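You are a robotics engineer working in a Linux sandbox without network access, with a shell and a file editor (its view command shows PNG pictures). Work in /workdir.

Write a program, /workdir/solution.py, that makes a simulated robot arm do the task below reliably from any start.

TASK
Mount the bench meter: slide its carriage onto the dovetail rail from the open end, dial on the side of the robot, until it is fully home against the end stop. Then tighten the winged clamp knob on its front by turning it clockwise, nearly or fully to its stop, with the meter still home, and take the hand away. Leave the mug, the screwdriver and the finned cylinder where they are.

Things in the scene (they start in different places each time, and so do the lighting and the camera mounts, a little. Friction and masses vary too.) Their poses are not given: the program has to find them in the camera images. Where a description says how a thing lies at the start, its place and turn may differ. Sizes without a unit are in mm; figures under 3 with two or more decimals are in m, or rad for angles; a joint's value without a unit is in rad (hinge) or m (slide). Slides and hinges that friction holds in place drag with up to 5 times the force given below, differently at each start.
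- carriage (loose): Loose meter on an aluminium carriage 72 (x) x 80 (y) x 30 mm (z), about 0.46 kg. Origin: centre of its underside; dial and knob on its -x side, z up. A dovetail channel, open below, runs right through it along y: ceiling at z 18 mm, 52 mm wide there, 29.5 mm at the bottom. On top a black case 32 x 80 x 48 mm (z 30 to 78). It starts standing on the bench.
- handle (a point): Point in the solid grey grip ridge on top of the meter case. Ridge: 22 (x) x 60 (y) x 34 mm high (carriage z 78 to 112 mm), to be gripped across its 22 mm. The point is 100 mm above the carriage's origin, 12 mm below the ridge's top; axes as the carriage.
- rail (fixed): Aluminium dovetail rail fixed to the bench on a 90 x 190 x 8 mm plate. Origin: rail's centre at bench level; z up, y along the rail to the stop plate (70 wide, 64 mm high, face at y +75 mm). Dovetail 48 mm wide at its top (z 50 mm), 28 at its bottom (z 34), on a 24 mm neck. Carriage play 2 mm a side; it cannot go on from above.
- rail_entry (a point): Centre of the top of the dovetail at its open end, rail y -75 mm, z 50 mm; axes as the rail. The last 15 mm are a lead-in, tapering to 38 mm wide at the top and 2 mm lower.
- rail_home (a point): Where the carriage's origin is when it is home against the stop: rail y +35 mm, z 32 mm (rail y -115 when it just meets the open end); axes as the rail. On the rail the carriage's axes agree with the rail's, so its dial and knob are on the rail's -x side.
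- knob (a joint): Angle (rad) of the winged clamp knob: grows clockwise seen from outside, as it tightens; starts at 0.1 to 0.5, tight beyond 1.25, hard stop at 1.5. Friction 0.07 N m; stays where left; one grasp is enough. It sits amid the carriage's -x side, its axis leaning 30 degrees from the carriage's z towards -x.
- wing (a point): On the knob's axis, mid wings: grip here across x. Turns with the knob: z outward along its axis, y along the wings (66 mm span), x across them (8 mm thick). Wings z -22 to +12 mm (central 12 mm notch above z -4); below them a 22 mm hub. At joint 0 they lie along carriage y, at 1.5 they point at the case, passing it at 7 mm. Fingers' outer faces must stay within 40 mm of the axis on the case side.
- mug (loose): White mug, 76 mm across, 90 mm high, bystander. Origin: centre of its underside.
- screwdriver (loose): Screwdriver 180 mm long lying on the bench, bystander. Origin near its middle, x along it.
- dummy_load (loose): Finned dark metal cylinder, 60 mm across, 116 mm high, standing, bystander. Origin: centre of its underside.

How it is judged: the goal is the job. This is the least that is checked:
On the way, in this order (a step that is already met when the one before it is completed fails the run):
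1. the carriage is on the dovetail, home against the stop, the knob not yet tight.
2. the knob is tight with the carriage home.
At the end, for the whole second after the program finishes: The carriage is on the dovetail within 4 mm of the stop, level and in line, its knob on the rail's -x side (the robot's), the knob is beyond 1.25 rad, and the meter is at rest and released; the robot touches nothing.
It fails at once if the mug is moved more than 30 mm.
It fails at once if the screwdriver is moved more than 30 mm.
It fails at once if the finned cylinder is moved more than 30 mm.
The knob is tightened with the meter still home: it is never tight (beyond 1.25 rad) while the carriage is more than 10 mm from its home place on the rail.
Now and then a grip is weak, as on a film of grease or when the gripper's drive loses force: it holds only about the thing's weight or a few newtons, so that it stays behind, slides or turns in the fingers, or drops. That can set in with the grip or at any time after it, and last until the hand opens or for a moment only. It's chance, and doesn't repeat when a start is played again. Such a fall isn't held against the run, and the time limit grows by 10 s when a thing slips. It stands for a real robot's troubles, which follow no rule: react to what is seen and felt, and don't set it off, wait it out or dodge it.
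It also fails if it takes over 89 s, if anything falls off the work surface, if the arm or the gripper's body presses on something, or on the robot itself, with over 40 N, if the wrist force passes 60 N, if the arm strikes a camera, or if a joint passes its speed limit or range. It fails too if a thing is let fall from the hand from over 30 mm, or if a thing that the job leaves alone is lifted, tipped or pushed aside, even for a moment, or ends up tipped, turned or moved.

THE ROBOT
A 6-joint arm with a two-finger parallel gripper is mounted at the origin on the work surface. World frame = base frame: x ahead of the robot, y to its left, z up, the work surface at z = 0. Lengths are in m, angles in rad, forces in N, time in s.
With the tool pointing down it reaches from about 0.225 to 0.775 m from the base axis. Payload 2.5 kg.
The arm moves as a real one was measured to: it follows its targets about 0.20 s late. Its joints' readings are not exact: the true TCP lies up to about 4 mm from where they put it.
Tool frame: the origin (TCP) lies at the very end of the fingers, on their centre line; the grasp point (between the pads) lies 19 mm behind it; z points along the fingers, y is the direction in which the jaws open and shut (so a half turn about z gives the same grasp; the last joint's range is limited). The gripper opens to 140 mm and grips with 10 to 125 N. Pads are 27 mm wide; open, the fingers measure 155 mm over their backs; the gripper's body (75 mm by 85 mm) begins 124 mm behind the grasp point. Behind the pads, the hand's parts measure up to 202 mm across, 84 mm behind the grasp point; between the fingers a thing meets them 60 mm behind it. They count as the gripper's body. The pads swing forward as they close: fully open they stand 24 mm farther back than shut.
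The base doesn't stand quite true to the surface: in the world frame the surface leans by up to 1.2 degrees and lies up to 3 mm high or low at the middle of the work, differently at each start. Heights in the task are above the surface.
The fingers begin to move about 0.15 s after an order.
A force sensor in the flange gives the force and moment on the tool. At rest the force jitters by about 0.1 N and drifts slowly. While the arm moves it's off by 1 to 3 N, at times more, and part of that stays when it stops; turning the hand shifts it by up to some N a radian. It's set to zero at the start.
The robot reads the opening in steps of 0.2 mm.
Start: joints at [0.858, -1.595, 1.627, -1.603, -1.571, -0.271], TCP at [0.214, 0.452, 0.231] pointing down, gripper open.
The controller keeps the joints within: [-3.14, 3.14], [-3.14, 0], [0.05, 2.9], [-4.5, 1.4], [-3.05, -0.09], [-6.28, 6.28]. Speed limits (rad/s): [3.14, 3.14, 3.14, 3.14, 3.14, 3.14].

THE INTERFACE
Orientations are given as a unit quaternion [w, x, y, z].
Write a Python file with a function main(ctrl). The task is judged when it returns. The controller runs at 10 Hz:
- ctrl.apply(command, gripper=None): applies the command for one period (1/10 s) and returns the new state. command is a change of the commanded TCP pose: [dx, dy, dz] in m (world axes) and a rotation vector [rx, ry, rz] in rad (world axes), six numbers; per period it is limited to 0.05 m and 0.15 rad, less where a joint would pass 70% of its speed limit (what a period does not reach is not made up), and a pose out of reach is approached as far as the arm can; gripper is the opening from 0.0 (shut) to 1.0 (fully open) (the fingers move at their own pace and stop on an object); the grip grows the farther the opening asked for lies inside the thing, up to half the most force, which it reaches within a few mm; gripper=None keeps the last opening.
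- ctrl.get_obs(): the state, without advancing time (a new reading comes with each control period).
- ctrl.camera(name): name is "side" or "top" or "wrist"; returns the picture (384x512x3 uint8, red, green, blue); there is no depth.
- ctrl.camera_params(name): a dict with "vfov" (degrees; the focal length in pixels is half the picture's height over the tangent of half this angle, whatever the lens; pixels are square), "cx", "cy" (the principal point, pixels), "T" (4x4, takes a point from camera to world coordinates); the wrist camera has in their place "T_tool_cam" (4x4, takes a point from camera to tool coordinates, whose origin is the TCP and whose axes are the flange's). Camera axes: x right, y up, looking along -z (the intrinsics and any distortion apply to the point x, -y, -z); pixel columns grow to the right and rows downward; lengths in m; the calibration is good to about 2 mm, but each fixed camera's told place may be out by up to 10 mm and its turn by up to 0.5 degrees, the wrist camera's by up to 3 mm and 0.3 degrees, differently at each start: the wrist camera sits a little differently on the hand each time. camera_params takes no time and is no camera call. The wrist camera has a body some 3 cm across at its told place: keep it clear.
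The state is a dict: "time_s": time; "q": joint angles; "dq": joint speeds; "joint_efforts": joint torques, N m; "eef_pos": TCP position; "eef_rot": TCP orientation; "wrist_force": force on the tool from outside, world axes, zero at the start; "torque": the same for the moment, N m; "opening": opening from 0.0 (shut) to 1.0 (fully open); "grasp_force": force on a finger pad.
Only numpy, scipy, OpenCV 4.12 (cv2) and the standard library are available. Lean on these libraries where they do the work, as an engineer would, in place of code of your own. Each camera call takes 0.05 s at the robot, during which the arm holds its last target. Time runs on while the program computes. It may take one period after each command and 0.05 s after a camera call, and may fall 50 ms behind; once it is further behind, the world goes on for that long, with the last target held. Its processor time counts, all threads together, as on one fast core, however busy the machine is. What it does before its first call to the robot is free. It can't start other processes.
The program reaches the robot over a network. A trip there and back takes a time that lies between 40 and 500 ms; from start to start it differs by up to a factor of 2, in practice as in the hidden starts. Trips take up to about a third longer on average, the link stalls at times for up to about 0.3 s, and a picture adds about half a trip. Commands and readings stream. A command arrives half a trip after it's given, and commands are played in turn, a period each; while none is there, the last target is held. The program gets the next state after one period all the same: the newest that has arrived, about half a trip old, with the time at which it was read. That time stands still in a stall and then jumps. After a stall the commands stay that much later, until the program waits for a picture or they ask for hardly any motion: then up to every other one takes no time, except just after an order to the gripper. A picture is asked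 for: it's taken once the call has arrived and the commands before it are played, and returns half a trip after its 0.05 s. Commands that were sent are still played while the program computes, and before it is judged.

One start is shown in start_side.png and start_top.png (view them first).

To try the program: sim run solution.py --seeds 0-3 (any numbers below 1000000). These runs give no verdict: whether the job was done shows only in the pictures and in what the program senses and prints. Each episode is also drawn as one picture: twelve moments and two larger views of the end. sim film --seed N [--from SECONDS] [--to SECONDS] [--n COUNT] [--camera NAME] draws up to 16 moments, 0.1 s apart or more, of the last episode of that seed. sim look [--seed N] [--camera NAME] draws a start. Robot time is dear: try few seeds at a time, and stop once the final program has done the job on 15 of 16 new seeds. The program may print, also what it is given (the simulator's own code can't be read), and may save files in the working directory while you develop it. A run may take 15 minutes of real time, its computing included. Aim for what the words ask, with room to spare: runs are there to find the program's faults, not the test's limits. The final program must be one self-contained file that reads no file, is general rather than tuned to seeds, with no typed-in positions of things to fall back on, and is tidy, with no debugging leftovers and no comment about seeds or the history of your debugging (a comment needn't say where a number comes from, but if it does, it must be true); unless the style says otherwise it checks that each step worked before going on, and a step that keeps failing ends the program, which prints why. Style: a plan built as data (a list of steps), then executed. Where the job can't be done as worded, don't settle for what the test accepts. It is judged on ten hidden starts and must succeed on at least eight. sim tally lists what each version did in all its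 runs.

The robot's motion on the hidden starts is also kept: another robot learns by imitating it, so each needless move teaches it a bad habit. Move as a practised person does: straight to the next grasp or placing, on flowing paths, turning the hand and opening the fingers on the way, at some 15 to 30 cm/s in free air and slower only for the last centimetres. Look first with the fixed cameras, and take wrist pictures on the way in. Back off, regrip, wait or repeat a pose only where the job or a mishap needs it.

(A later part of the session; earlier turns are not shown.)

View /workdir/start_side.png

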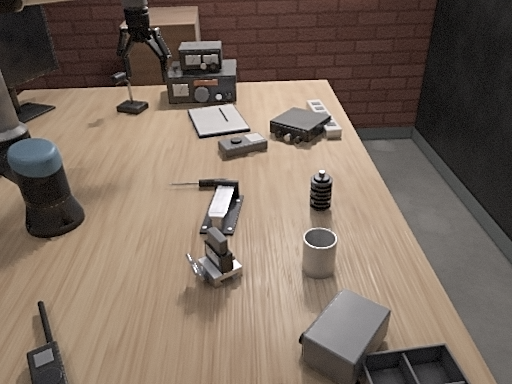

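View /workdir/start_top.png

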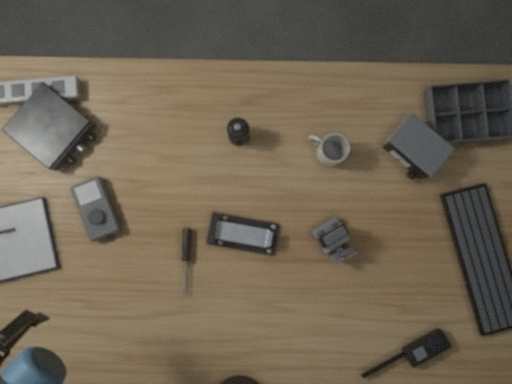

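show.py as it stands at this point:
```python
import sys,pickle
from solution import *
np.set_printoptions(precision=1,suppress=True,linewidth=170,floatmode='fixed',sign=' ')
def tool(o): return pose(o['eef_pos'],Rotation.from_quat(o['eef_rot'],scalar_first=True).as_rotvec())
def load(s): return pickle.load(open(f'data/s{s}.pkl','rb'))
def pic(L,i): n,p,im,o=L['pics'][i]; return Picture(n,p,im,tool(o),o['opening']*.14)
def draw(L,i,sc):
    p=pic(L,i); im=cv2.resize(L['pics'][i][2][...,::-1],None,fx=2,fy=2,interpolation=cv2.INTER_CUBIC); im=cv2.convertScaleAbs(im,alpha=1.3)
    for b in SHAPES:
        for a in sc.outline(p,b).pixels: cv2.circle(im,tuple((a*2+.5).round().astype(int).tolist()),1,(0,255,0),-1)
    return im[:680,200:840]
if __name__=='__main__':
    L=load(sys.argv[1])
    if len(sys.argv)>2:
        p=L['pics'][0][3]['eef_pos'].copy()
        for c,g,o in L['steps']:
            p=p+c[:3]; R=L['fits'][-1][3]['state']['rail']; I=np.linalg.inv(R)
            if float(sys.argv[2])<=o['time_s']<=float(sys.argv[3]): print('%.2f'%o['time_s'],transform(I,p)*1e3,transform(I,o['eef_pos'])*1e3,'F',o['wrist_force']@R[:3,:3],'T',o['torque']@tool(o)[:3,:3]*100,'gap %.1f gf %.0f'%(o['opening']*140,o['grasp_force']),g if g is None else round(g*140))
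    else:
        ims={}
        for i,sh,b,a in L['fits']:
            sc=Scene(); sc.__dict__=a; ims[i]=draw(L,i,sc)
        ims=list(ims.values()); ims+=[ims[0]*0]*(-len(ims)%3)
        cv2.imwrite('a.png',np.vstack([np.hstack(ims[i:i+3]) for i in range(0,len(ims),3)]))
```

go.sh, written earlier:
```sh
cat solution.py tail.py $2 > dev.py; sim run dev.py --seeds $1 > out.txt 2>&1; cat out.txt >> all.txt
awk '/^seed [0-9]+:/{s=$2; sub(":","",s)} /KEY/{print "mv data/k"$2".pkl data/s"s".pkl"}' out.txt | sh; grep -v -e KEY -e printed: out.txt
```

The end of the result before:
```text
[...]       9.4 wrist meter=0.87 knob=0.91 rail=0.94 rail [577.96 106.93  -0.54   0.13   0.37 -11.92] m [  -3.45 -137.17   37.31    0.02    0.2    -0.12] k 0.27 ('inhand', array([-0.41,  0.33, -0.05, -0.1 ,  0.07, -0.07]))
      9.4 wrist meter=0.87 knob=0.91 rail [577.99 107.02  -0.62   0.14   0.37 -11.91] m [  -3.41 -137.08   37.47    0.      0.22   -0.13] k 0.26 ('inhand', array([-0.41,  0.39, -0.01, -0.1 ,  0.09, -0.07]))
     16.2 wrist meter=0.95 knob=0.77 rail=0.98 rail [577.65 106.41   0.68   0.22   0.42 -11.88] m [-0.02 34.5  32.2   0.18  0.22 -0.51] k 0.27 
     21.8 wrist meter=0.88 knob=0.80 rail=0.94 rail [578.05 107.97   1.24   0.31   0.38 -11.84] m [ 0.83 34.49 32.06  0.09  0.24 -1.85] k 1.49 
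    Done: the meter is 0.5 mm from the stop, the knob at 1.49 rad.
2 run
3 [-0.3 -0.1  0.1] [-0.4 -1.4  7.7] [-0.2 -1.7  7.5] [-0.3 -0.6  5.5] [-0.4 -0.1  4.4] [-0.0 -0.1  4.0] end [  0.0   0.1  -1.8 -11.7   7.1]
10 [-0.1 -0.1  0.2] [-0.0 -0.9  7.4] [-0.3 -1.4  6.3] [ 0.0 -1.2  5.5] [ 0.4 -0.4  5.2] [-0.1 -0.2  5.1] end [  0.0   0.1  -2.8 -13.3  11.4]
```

```bash
cd /workdir; cat > inj.py <<'E'

FL=open('faults.txt').read().split(); FAULT=FL[0]; open('faults.txt','w').write(' '.join(FL[1:]+FL[:1]))
J=[]; _ji=Job.__init__
def ji(s,c): _ji(s,c); J.append(s); print('FAULT',FAULT)
Job.__init__=ji
_ap=Proxy.apply; ST=dict(n=None)
def ap(s,c,g=None):
    j=J[0]; kind,val,dur=FAULT.split(':'); val=float(val); dur=int(dur)
    if kind=='low' and ST['n'] is None: j.height_trim=val; ST['n']=99
    if ST['n'] is None:
        if kind=='y' and j.scene.held and j.meter_place()[0][1]>val: ST['n']=0
        if kind=='k' and j.robot.holds(WING_WIDTH):
            ST['k']=ST.get('k',0)+1
            if ST['k']>val: ST['n']=0
    if ST['n'] is not None and ST['n']<=dur:
        if g is not None: ST['n']=99
        else: g=(22.6 if kind=='y' else 20)/140 if ST['n']<dur else 0.; ST['n']+=1
    return _ap(s,c,g)
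Proxy.apply=ap
E
echo y:-220:3 y:-125:3 y:-100:3 y:-50:3 k:6:30 low:-7:0 > faults.txt; sh go.sh 13-18 inj.py | grep -v -e drawn | cut -c1-210
```

```text
seed 13: ran (31.57 s, 4.53 s of it while the program computed)
  peaks (forces smoothed over 0.04 s; joint_speed as a share of its limit): {'wrist_N': 14.6, 'joint_speed': 0.35}
    FAULT y:-50:3
          search rail 170 0.72 [675.33 155.08   0.     0.     0.    -9.32]
          search meter 120 0.53 [-201.57 -445.31    0.      0.      0.    -14.68]
          search meter 9 0.57 [-198.57 -445.31    0.      0.      0.    -26.68]
      4.8 wrist meter=0.92 knob=0.69 rail [669.41 149.21   0.67   0.03   0.31  -8.23] m [-198.17 -449.78    0.01    0.01   -0.    -24.7 ] k 0.46 
      8.8 wrist meter=0.79 knob=0.92 rail=0.93 rail [667.69 149.5    0.33  -0.01   0.38  -8.11] m [   1.4  -138.68   36.36    0.16    0.25   -0.05] k 0.46 ('inhand', array([-0.1 ,  0.09, -0.23,  0.12,  0.25,  0
      8.8 wrist meter=0.80 knob=0.92 rail [667.74 149.43   0.31  -0.01   0.38  -8.1 ] m [   1.38 -138.56   36.44    0.25    0.32   -0.01] k 0.46 ('inhand', array([-0.1 ,  0.17, -0.22,  0.21,  0.31,  0.09]))
    Could not slide it home: the grip on the meter is lost.
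          search meter 14 0.40 [-8.93 47.97  0.    0.    0.   -0.  ]
          search meter 9 0.41 [-8.93 53.97  0.    0.    0.    6.  ]
     13.5 wrist meter=0.35 knob=0.03 rail [667.57 149.55   0.5    0.01   0.36  -8.06] m [-6.69 45.41  4.36 -1.8   0.86  3.47] k 0.46 
     13.5 wrist meter=0.36 knob=0.14 rail [667.64 149.53   0.22  -0.02   0.38  -8.08] m [  1.96 -50.16  26.87   1.    -0.32   2.11] k 0.46 
     13.5 wrist meter=0.70 knob=0.29 rail [667.65 149.37   0.32  -0.02   0.39  -8.1 ] m [ -0.1  -35.57  28.93  -0.05   0.31  -0.42] k 0.46 
     13.5 wrist meter=0.82 knob=0.40 rail [667.56 149.33   0.22  -0.01   0.38  -8.07] m [  0.01 -12.18  35.35   3.08   0.29   0.14] k 0.46 
     13.5 wrist meter=0.86 knob=0.29 rail [667.57 149.45   0.35  -0.01   0.36  -8.06] m [  0.1  -15.07  35.8   -1.58   0.21  -0.3 ] k 0.46 
     13.5 wrist meter=0.37 knob=0.06 rail [667.64 149.47   0.38  -0.     0.39  -8.09] m [ -1.2  -51.59  26.52  14.84   2.34  -0.24] k 0.46 
     13.5 wrist meter=0.28 knob=0.06 rail [667.63 149.4    0.27  -0.01   0.4   -8.1 ] m [ -1.2  -66.31  22.7   20.49   2.15   0.39] k 0.46 
     13.5 wrist meter=0.19 knob=0.00 rail [667.6  149.48   0.31  -0.03   0.34  -8.05] m [  5.76 -99.48  18.72  19.03  -1.95   3.63] k 0.46 
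    Could not slide it home: the meter jams on the rail.
          search meter 14 0.36 [ 3.64 53.88  0.    0.    0.   -0.05]
          search meter 9 0.36 [ 3.64 53.88  0.    0.    0.   -0.05]
     19.3 wrist meter=0.61 knob=0.36 rail [667.57 149.51   0.5    0.02   0.38  -8.06] m [-2.72 28.34  3.73 -3.18  3.39 -0.04] k 0.46 
     19.3 wrist meter=0.46 knob=0.11 rail [667.62 149.57   0.31  -0.01   0.36  -8.06] m [  1.3  -13.    27.83  -1.66   0.21   0.57] k 0.46 
     19.3 wrist meter=0.63 knob=0.27 rail [667.55 149.44   0.38   0.     0.37  -8.05] m [ 0.86 14.94 30.78  4.79  0.37 -0.06] k 0.46 
     19.3 wrist meter=0.97 knob=0.86 rail [667.51 149.5    0.46   0.02   0.37  -8.05] m [ 0.94 32.23 34.9   0.84  0.32  0.01] k 0.46 
     19.3 wrist meter=0.97 knob=0.91 rail [667.51 149.5    0.46   0.02   0.37  -8.05] m [ 0.92 32.36 34.88  0.91  0.34  0.03] k 0.46 
     24.9 wrist meter=0.93 knob=0.78 rail=0.96 rail [667.05 148.85   1.05   0.11   0.42  -8.  ] m [ 0.05 34.6  32.12  0.2   0.12 -0.09] k 0.46 
     30.1 wrist meter=0.93 knob=0.84 rail=0.93 rail [667.16 149.84   1.44   0.18   0.46  -7.97] m [ 0.71 34.24 32.13  0.08  0.26 -0.98] k 1.49 
    Done: the meter is 0.8 mm from the stop, the knob at 1.49 rad.
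seed 14: ran (25.74 s, 3.5 s of it while the program computed)
  peaks (forces smoothed over 0.04 s; joint_speed as a share of its limit): {'wrist_N': 7.78, 'joint_speed': 0.33}
    FAULT y:-220:3
          search rail 187 0.97 [525.33 -25.51   0.     0.     0.    14.39]
          search meter 135 0.51 [-144.2  -263.95    0.      0.      0.    177.61]
          search meter 9 0.51 [-144.2  -260.95    0.      0.      0.    177.61]
      6.3 wrist meter=0.87 knob=0.05 rail [524.82 -30.59  -0.71  -0.5   -0.7   12.66] m [-142.87 -260.96   -0.     -0.01    0.01  176.91] k 0.33 
    Could not reach for the meter: the knob is not seen where expected.
          search meter 14 0.55 [-140.91 -256.58    0.      0.      0.    176.41]
          search meter 9 0.58 [-143.91 -259.58    0.      0.      0.    176.41]
      7.3 wrist meter=0.89 knob=0.05 rail [525.19 -28.52  -1.39  -0.16  -0.52  12.72] m [-143.73 -261.04    1.37   -0.46    0.38  176.86] k 0.33 
    Could not carry it to the open end: the grip on the meter is lost.
     11.7 wrist meter=0.29 knob=0.23 rail [527.06 -28.19  -1.1   -0.12  -0.57  12.71] m [ -65.93 -205.17   31.48    1.56    1.44   77.65] k 0.34 ('inhand', array([ 0.34,  0.5 , -4.04,  1.92, -0.16,  0.31]))
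          search meter 14 0.56 [ -86.23 -198.87    0.      0.      0.     96.61]
          search meter 9 0.62 [ -83.23 -204.87    0.      0.      0.     84.61]
     13.1 wrist meter=0.90 knob=0.10 rail [525.92 -30.76  -1.54  -0.2   -0.54  12.72] m [ -86.14 -199.83    1.31   -1.23   -0.51   86.76] k 0.34 
     17.5 wrist meter=0.79 knob=0.11 rail=0.93 rail [526.27 -30.65  -1.51  -0.26  -0.68  12.59] m [  -0.41 -135.96   36.36    0.75    0.38    0.34] k 0.36 ('inhand', array([ 0.29,  1.63,  0.66,  0.69,  0.05, -0
    Could not carry it to the open end: the knob is not seen where expected.
     18.2 wrist meter=0.78 knob=0.11 rail [525.86 -30.76  -1.5   -0.19  -0.54  12.7 ] m [  -0.57 -134.83   37.18    0.81    0.18   -0.02] k 0.35 ('inhand', array([ 0.32,  2.03,  1.08,  0.84,  0.07, -0.07]))
          search meter 14 0.48 [  -0.93 -140.52    0.      0.      0.     -0.02]
          search meter 9 0.50 [  -0.93 -137.52    0.      0.      0.     -0.02]
     21.4 wrist meter=0.94 knob=0.16 rail [525.83 -31.38  -1.11  -0.18  -0.56  12.7 ] m [   0.06 -132.67    2.3     0.38   -0.17    0.  ] k 0.35 
     23.9 wrist meter=0.84 knob=0.11 rail=0.91 rail [526.36 -30.8   -1.4   -0.24  -0.67  12.64] m [  -0.38 -138.33   34.54   -0.54    0.29    0.26] k 0.35 ('inhand', array([ 0.1 , -0.89, -1.19, -0.61,  0.14,  0
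    Could not carry it to the open end: the knob is not seen where expected.
    Giving up: the knob is not seen where expected.
seed 15: ran (13.52 s, 1.35 s of it while the program computed)
  peaks (forces smoothed over 0.04 s; joint_speed as a share of its limit): {'wrist_N': 20.01, 'joint_speed': 0.26}
    FAULT y:-100:3
          search rail 153 0.84 [538.63 207.64   0.     0.     0.   -12.54]
          search meter 120 0.58 [ 213.02 -473.85    0.      0.      0.     12.54]
          search meter 9 0.57 [ 210.02 -473.85    0.      0.      0.     12.54]
      5.0 wrist meter=0.79 knob=0.70 rail [537.51 203.77   0.42   0.63  -0.06 -15.52] m [ 211.63 -474.37   -0.      0.     -0.     11.64] k 0.28 
      9.2 wrist meter=0.87 knob=0.74 rail=0.93 rail [538.44 204.83   0.43   0.62  -0.07 -15.52] m [  -0.92 -139.59   35.64   -0.02   -0.02   -0.03] k 0.28 ('inhand', array([-0.61,  0.77, -0.56,  0.03, -0.06, -0
      9.2 wrist meter=0.86 knob=0.77 rail [538.42 204.87   0.4    0.63  -0.07 -15.52] m [  -0.91 -139.47   35.71    0.02   -0.04   -0.02] k 0.28 ('inhand', array([-0.61,  0.87, -0.55,  0.09, -0.07, -0.07]))
    Could not slide it home: the grip on the meter is lost.
    Giving up: the hand ran into something.
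seed 16: ran (36.67 s, 3.94 s of it while the program computed)
  peaks (forces smoothed over 0.04 s; joint_speed as a share of its limit): {'wrist_N': 10.75, 'joint_speed': 0.4}
    FAULT y:-125:3
          search rail 204 0.93 [625.94 100.39   0.     0.     0.    -3.71]
          search meter 150 0.66 [ -77.76 -338.14    0.      0.      0.     27.71]
          search meter 9 0.66 [ -77.76 -338.14    0.      0.      0.     21.71]
      5.2 wrist meter=0.84 knob=0.72 rail [632.61 102.49   1.33  -0.4   -0.07  -5.12] m [ -75.75 -337.93   -0.     -0.      0.     23.21] k 0.15 
      8.5 wrist meter=0.81 knob=0.48 rail=1.00 rail [633.58 104.69   0.95  -0.43  -0.02  -5.06] m [  -1.48 -140.45   36.14    0.04   -0.09   -0.04] k 0.14 ('inhand', array([-0.35,  0.18, -0.49,  0.05, -0.05, -0
      8.5 wrist meter=0.81 knob=0.58 rail [633.57 104.67   0.86  -0.43  -0.02  -5.05] m [  -1.43 -140.47   36.29    0.     -0.1    -0.06] k 0.14 ('inhand', array([-0.35,  0.09, -0.51,  0.03, -0.07, -0.05]))
    Could not slide it home: the grip on the meter is lost.
     11.6 wrist meter=0.56 knob=0.20 rail [633.57 104.81   0.91  -0.42  -0.02  -5.07] m [  -0.2  -144.2    37.33    3.61    0.04    0.07] k 0.14 ('inhand', array([-0.35, -7.2 ,  1.53,  3.65, -0.07,  0.01]))
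          search meter 14 0.58 [  -3.07 -133.89    0.      0.      0.     -0.  ]
          search meter 9 0.57 [  -0.07 -133.89    0.      0.      0.     -0.  ]
     13.4 wrist meter=0.92 knob=0.85 rail [633.62 104.78   0.98  -0.42  -0.04  -5.05] m [  -1.5  -132.99    1.48    0.38   -0.06   -0.33] k 0.13 
    Could not carry it to the open end: the grip on the meter is lost.
     16.7 wrist meter=0.84 knob=0.64 rail [633.62 104.78   0.95  -0.42  -0.03  -5.06] m [  -1.71 -130.12    0.62    1.73   -0.07   -0.26] k 0.13 ('inhand', array([-0.48,  6.88, -5.17,  1.36,  0.01,  0.06]))
          search meter 14 0.60 [  -1.73 -136.14    0.      0.      0.     -0.26]
          search meter 9 0.62 [  -1.73 -133.14    0.      0.      0.     -0.26]
     20.4 wrist meter=0.90 knob=0.94 rail [633.63 104.82   0.95  -0.42  -0.04  -5.06] m [  -1.65 -132.6     1.09    0.18   -0.06   -0.34] k 0.13 
     23.0 wrist meter=0.77 knob=0.73 rail=1.00 rail [633.56 104.79   0.9   -0.42  -0.02  -4.99] m [  -0.71 -136.41   34.27   -0.14   -0.08   -0.31] k 0.13 ('inhand', array([-0.47, -0.35, -1.21, -0.16, -0.04, -0
     23.0 wrist meter=0.78 knob=0.76 rail [633.54 104.77   0.88  -0.42  -0.01  -4.98] m [  -0.66 -136.36   34.12   -0.09   -0.09   -0.34] k 0.13 ('inhand', array([-0.46, -0.34, -1.45, -0.09, -0.05, -0.2 ]))
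     29.5 wrist meter=0.90 knob=0.62 rail=0.92 rail [633.53 104.69   1.3   -0.38   0.02  -4.98] m [-0.26 34.65 32.08 -0.14  0.09 -0.02] k 0.13 
     35.1 wrist meter=0.88 knob=0.72 rail=0.81 rail [633.69 106.85   1.61  -0.31   0.05  -4.97] m [ 1.59 34.99 32.06  0.03  0.19 -0.28] k 1.50 
    Done: the meter is 0.0 mm from the stop, the knob at 1.50 rad.
seed 17: ran (26.72 s, 2.33 s of it while the program computed)
  peaks (forces smoothed over 0.04 s; joint_speed as a share of its limit): {'wrist_N': 21.96, 'joint_speed': 0.38}
    FAULT k:6:30
          search rail 170 0.85 [685.79  30.99   0.     0.     0.    -5.65]
          search meter 120 0.55 [-181.37 -361.64    0.      0.      0.      5.65]
          search meter 9 0.58 [-181.37 -364.64    0.      0.      0.     -0.35]
      4.9 wrist meter=0.89 knob=0.85 rail [693.53  23.8    1.45   0.53  -0.53  -4.72] m [-175.92 -367.42   -0.      0.     -0.     -2.53] k 0.39 
      8.5 wrist meter=0.86 knob=0.78 rail=0.87 rail [696.94  23.68   2.27   0.68  -0.49  -4.64] m [  -5.06 -136.12   35.16    0.27   -0.09   -0.15] k 0.39 ('inhand', array([-0.41,  1.46, -0.01,  0.42, -0.08, -0
      8.5 wrist meter=0.86 knob=0.83 rail [696.9   23.69   2.25   0.68  -0.49  -4.63] m [  -4.97 -136.03   35.22    0.35   -0.1    -0.17] k 0.39 ('inhand', array([-0.41,  1.56,  0.03,  0.51, -0.1 , -0.05]))
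     15.5 wrist meter=0.98 knob=0.85 rail=0.97 rail [696.78  23.48   2.83   0.79  -0.42  -4.6 ] m [ 0.25 34.34 32.16  0.13  0.27 -0.47] k 0.39 
    Could not tighten the knob: the wings turn in the fingers.
     19.6 wrist meter=0.90 knob=0.40 rail=0.97 rail [696.8   23.57   3.01   0.85  -0.4   -4.57] m [ 0.34 33.66 32.14  0.23  0.27 -1.66] k 0.57 
     25.2 wrist meter=0.95 knob=0.68 rail=0.92 rail [696.83  23.47   3.06   0.87  -0.4   -4.56] m [ 0.32 33.81 32.16  0.15  0.11 -2.19] k 1.50 
    Done: the meter is 1.2 mm from the stop, the knob at 1.50 rad.
seed 18: ran (31.0 s, 2.95 s of it while the program computed)
  peaks (forces smoothed over 0.04 s; joint_speed as a share of its limit): {'wrist_N': 21.67, 'joint_speed': 0.36}
    FAULT low:-7:0
          search rail 187 1.01 [607.07 133.15   0.     0.     0.   -14.32]
          search meter 135 0.55 [  -4.34 -411.78    0.      0.      0.     14.32]
          search meter 9 0.56 [  -4.34 -408.78    0.      0.      0.     14.32]
      5.1 wrist meter=0.94 knob=0.73 rail [606.49 131.28   0.69   0.13  -0.79 -14.4 ] m [  -2.89 -414.43   -0.      0.     -0.     13.33] k 0.30 
      8.6 wrist meter=0.91 knob=0.83 rail=1.00 rail [605.93 132.13   1.77   0.22  -0.8  -14.24] m [   0.11 -135.9    35.71   -0.04    0.17   -0.26] k 0.29 ('inhand', array([-0.03,  2.36,  1.39,  0.07,  0.07, -0
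      8.6 wrist meter=0.84 knob=0.86 rail [605.96 132.25   1.74   0.23  -0.8  -14.22] m [   0.21 -135.68   36.07   -0.02    0.19   -0.27] k 0.29 ('inhand', array([-0.02,  2.6 ,  1.78,  0.11,  0.08, -0.13]))
    Could not slide it home: the meter jams on the rail.
     11.4 wrist meter=0.85 knob=0.60 rail [605.95 132.11   1.63   0.21  -0.8  -14.23] m [  -0.53 -137.2    28.06   -0.09    0.14   -0.07] k 0.29 ('inhand', array([-0.03,  1.84,  1.27,  0.25,  0.09, -0.13]))
          search meter 14 0.63 [  -1.01 -143.44    0.      0.      0.     -0.07]
          search meter 9 0.63 [  -1.01 -140.44    0.      0.      0.     -0.07]
     14.7 wrist meter=0.88 knob=0.81 rail [605.98 132.16   1.63   0.22  -0.81 -14.23] m [  -0.52 -138.85    1.8     0.63   -0.09    0.04] k 0.29 
     17.4 wrist meter=0.86 knob=0.83 rail=0.99 rail [605.73 132.33   1.66   0.23  -0.8  -14.2 ] m [   0.01 -137.15   34.2    -0.29   -0.     -0.19] k 0.29 ('inhand', array([ 0.01, -0.37, -0.99, -0.31, -0.02, -0
     17.4 wrist meter=0.91 knob=0.86 rail [605.73 132.38   1.62   0.23  -0.8  -14.19] m [   0.1  -137.43   34.2    -0.52   -0.02   -0.2 ] k 0.29 ('inhand', array([ 0.02, -0.66, -1.01, -0.53, -0.04, -0.16]))
     23.9 wrist meter=0.86 knob=0.89 rail=0.92 rail [605.5  132.16   1.89   0.28  -0.78 -14.13] m [ 0.04 34.57 32.13  0.12  0.2  -0.13] k 0.29 
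     29.5 wrist meter=0.94 knob=0.48 rail=0.86 rail [605.84 133.38   2.22   0.32  -0.81 -14.13] m [ 0.99 34.08 32.05  0.17  0.04 -1.21] k 1.50 
    Done: the meter is 0.9 mm from the stop, the knob at 1.50 rad.
6 run
```

```bash
cd /workdir; python3 show.py 15 10 14; python3 show.py 16 14.8 16.6; sim film --seed 15 --from 10.4 --to 12.4 --n 12 --camera wrist; python3 show.py 14; python3 -c "
import cv2; cv2.imwrite('a.png',cv2.imread('a.png')[:680])"; cp $(ls -t pics/* | head -1) b.png
```

View /workdir/a.png

View /workdir/b.png

```text
10.05 [   0.8 -126.7  124.2] [  -0.1 -135.6  123.8] F [-0.4 -0.1 -5.0] T [-6.2 -5.1 -2.4] gap 19.3 gf 63 None
10.15 [   0.8 -123.2  124.2] [   0.2 -132.2  123.8] F [-1.0 -0.5 -5.1] T [-8.3 -0.6 -1.7] gap 19.3 gf 63 None
10.26 [   0.8 -119.7  124.2] [   0.3 -128.4  123.8] F [-0.4 -0.1 -4.9] T [-6.5 -0.6 -1.7] gap 19.3 gf 63 None
10.36 [   0.8 -116.2  124.2] [   0.4 -124.9  123.8] F [-1.0 -0.3 -5.7] T [-7.2 -1.4 -1.8] gap 19.3 gf 63 None
10.46 [   0.8 -112.7  124.2] [   0.4 -121.4  123.8] F [-0.5 -0.4 -5.2] T [-5.9 -0.6 -1.2] gap 19.3 gf 63 None
10.56 [   0.8 -109.2  123.6] [   0.4 -117.9  123.8] F [-0.7 -0.1 -5.1] T [-6.9 -0.7 -1.7] gap 19.3 gf 63 None
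10.66 [   0.8 -105.7  123.1] [   0.4 -114.4  123.6] F [-0.8  0.0 -5.3] T [-7.4 -0.1 -2.8] gap 19.3 gf 63 None
10.76 [   0.8 -102.2  122.5] [   0.5 -110.9  123.3] F [-0.4 -0.2 -5.3] T [-7.1 -0.6 -1.4] gap 19.3 gf 63 None
10.86 [  0.8 -98.7 122.2] [   0.5 -107.4  122.8] F [-0.4 -0.2 -5.5] T [-6.5 -0.3 -1.7] gap 19.3 gf 63 None
10.94 [  0.8 -95.2 122.2] [   0.4 -104.4  122.4] F [-0.8 -0.3 -5.1] T [-6.6 -0.1 -1.7] gap 19.3 gf 63 None
10.94 [  0.8 -91.0 122.2] [   0.4 -104.4  122.4] F [-0.8 -0.3 -5.1] T [-6.6 -0.1 -1.7] gap 19.3 gf 63 None
11.16 [  0.8 -85.6 122.2] [  0.4 -97.5 121.8] F [-0.7  0.2 -4.8] T [-6.2  7.7 -1.5] gap 19.3 gf 63 None
11.26 [  0.8 -78.8 122.2] [  0.4 -95.6 121.8] F [-0.6 -0.2 -5.0] T [-5.7 -3.6 -1.7] gap 19.3 gf 63 23
11.36 [  0.8 -70.0 122.2] [  0.5 -92.4 121.8] F [-0.3 -0.9 -5.2] T [-5.7 -6.5 -2.3] gap 19.3 gf 63 23
11.45 [  0.8 -59.0 122.2] [  0.5 -88.2 121.8] F [-0.5 -0.9 -4.6] T [-5.0 -8.1 -2.3] gap 19.3 gf 63 23
11.56 [  0.8 -48.0 122.2] [  0.8 -81.6 122.1] F [-0.6  0.3  0.4] T [-22.7 -14.2  -0.6] gap 22.7 gf 1 0
11.66 [  0.8 -48.3 122.2] [  0.9 -73.6 122.2] F [-0.6 -1.1  0.5] T [ -8.8 -10.1  -1.3] gap 22.7 gf 0 None
11.76 [  0.8 -49.7 122.2] [  0.9 -64.0 122.3] F [-0.2 -0.6  0.9] T [-5.2 -5.2 -1.2] gap 22.7 gf 0 None
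11.86 [  0.8 -52.7 122.2] [  1.5 -55.9 123.0] F [-3.0 -6.6 14.7] T [  85.7 -290.4   -7.8] gap 19.1 gf 63 None
11.96 [  0.8 -57.3 122.2] [  1.5 -52.2 123.3] F [-4.0 -8.4 18.6] T [ 123.5 -367.1  -10.5] gap 19.1 gf 63 None
12.06 [  1.8 -50.2 123.7] [  1.5 -51.6 123.4] F [-3.6 -7.9 18.2] T [ 117.0 -351.4  -12.3] gap 19.1 gf 63 None
14.82 [  -1.4 -134.9   88.6] [  -1.4 -135.1   96.4] F [ 1.6  0.9 -0.3] T [-8.3  0.6 -3.8] gap 44.0 gf 0 34
14.92 [  -1.4 -134.9   88.6] [  -1.5 -135.0   91.8] F [ 1.2  0.0  0.1] T [-9.4 -0.1 -3.4] gap 44.0 gf 0 26
15.02 [  -1.4 -134.9   88.6] [  -1.5 -134.9   89.8] F [ 1.4  0.5 -0.1] T [-8.1  2.0 -3.1] gap 34.0 gf 0 0
15.12 [  -1.4 -134.9   88.6] [  -1.5 -134.9   89.0] F [ 1.3  0.4  0.2] T [-7.3  0.4 -3.7] gap 26.1 gf 0 None
15.22 [  -1.4 -134.9   88.6] [  -1.1 -135.0   89.2] F [ 2.4  0.7  4.9] T [-25.3   2.7  -5.5] gap 19.5 gf 63 None
15.31 [  -1.4 -134.9   92.0] [  -1.1 -135.0   89.2] F [ 2.2  0.4  5.2] T [-4.3  6.6 -4.1] gap 19.5 gf 63 None
15.42 [  -1.3 -135.0  102.1] [  -1.4 -134.9   89.3] F [ 1.6  0.3 -3.6] T [-20.4  -1.8  -4.0] gap 19.3 gf 62 None
15.52 [  -1.2 -135.6  115.5] [  -1.6 -134.9   92.3] F [ 1.6  0.1 -1.4] T [-12.8   1.2  -2.3] gap 21.5 gf 13 None
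15.62 [  -1.2 -135.6  115.1] [  -1.5 -135.1   99.9] F [ 0.8  0.5 -1.4] T [16.0  3.5 -4.0] gap 21.5 gf 11 None
15.72 [  -1.2 -135.8  113.6] [  -1.2 -135.4  108.4] F [ 0.6  0.2 -0.1] T [20.0  0.9 -4.2] gap 21.3 gf 9 None
15.82 [  -1.3 -136.3  110.5] [  -1.1 -135.6  112.3] F [ 0.8  0.6 -0.7] T [ 5.7  3.6 -4.4] gap 21.1 gf 12 None
15.92 [  -1.4 -136.9  106.3] [  -1.1 -135.7  112.7] F [ 1.0  0.8  1.4] T [ 7.5 12.8 -3.9] gap 20.9 gf 12 None
16.02 [  -1.4 -137.6  101.6] [  -1.1 -136.2  110.9] F [ 1.0  0.3  1.7] T [ 0.6  4.5 -2.6] gap 20.9 gf 14 None
16.12 [  -1.5 -138.3   97.4] [  -1.1 -136.8  107.7] F [ 1.7  0.8  2.0] T [-12.5   4.1  -4.0] gap 20.9 gf 16 None
16.22 [  -1.6 -138.7   94.3] [  -1.2 -137.4  103.6] F [ 1.9  0.3  1.8] T [-25.9   3.8  -3.7] gap 21.1 gf 14 None
16.32 [  -1.6 -139.0   92.7] [  -1.2 -138.0   99.7] F [ 2.7  0.5  1.3] T [-49.6   3.0  -4.5] gap 21.3 gf 13 None
16.42 [  -1.6 -139.0   92.3] [  -1.3 -138.5   96.4] F [ 2.7  0.4  1.0] T [-54.1   3.1  -2.7] gap 21.3 gf 12 None
16.52 [  -1.6 -139.0   92.3] [  -1.3 -138.8   94.3] F [ 2.5  0.4  1.3] T [-54.5   2.2  -3.6] gap 21.5 gf 12 None
picture: /workdir/pics/part_0_15.png
```

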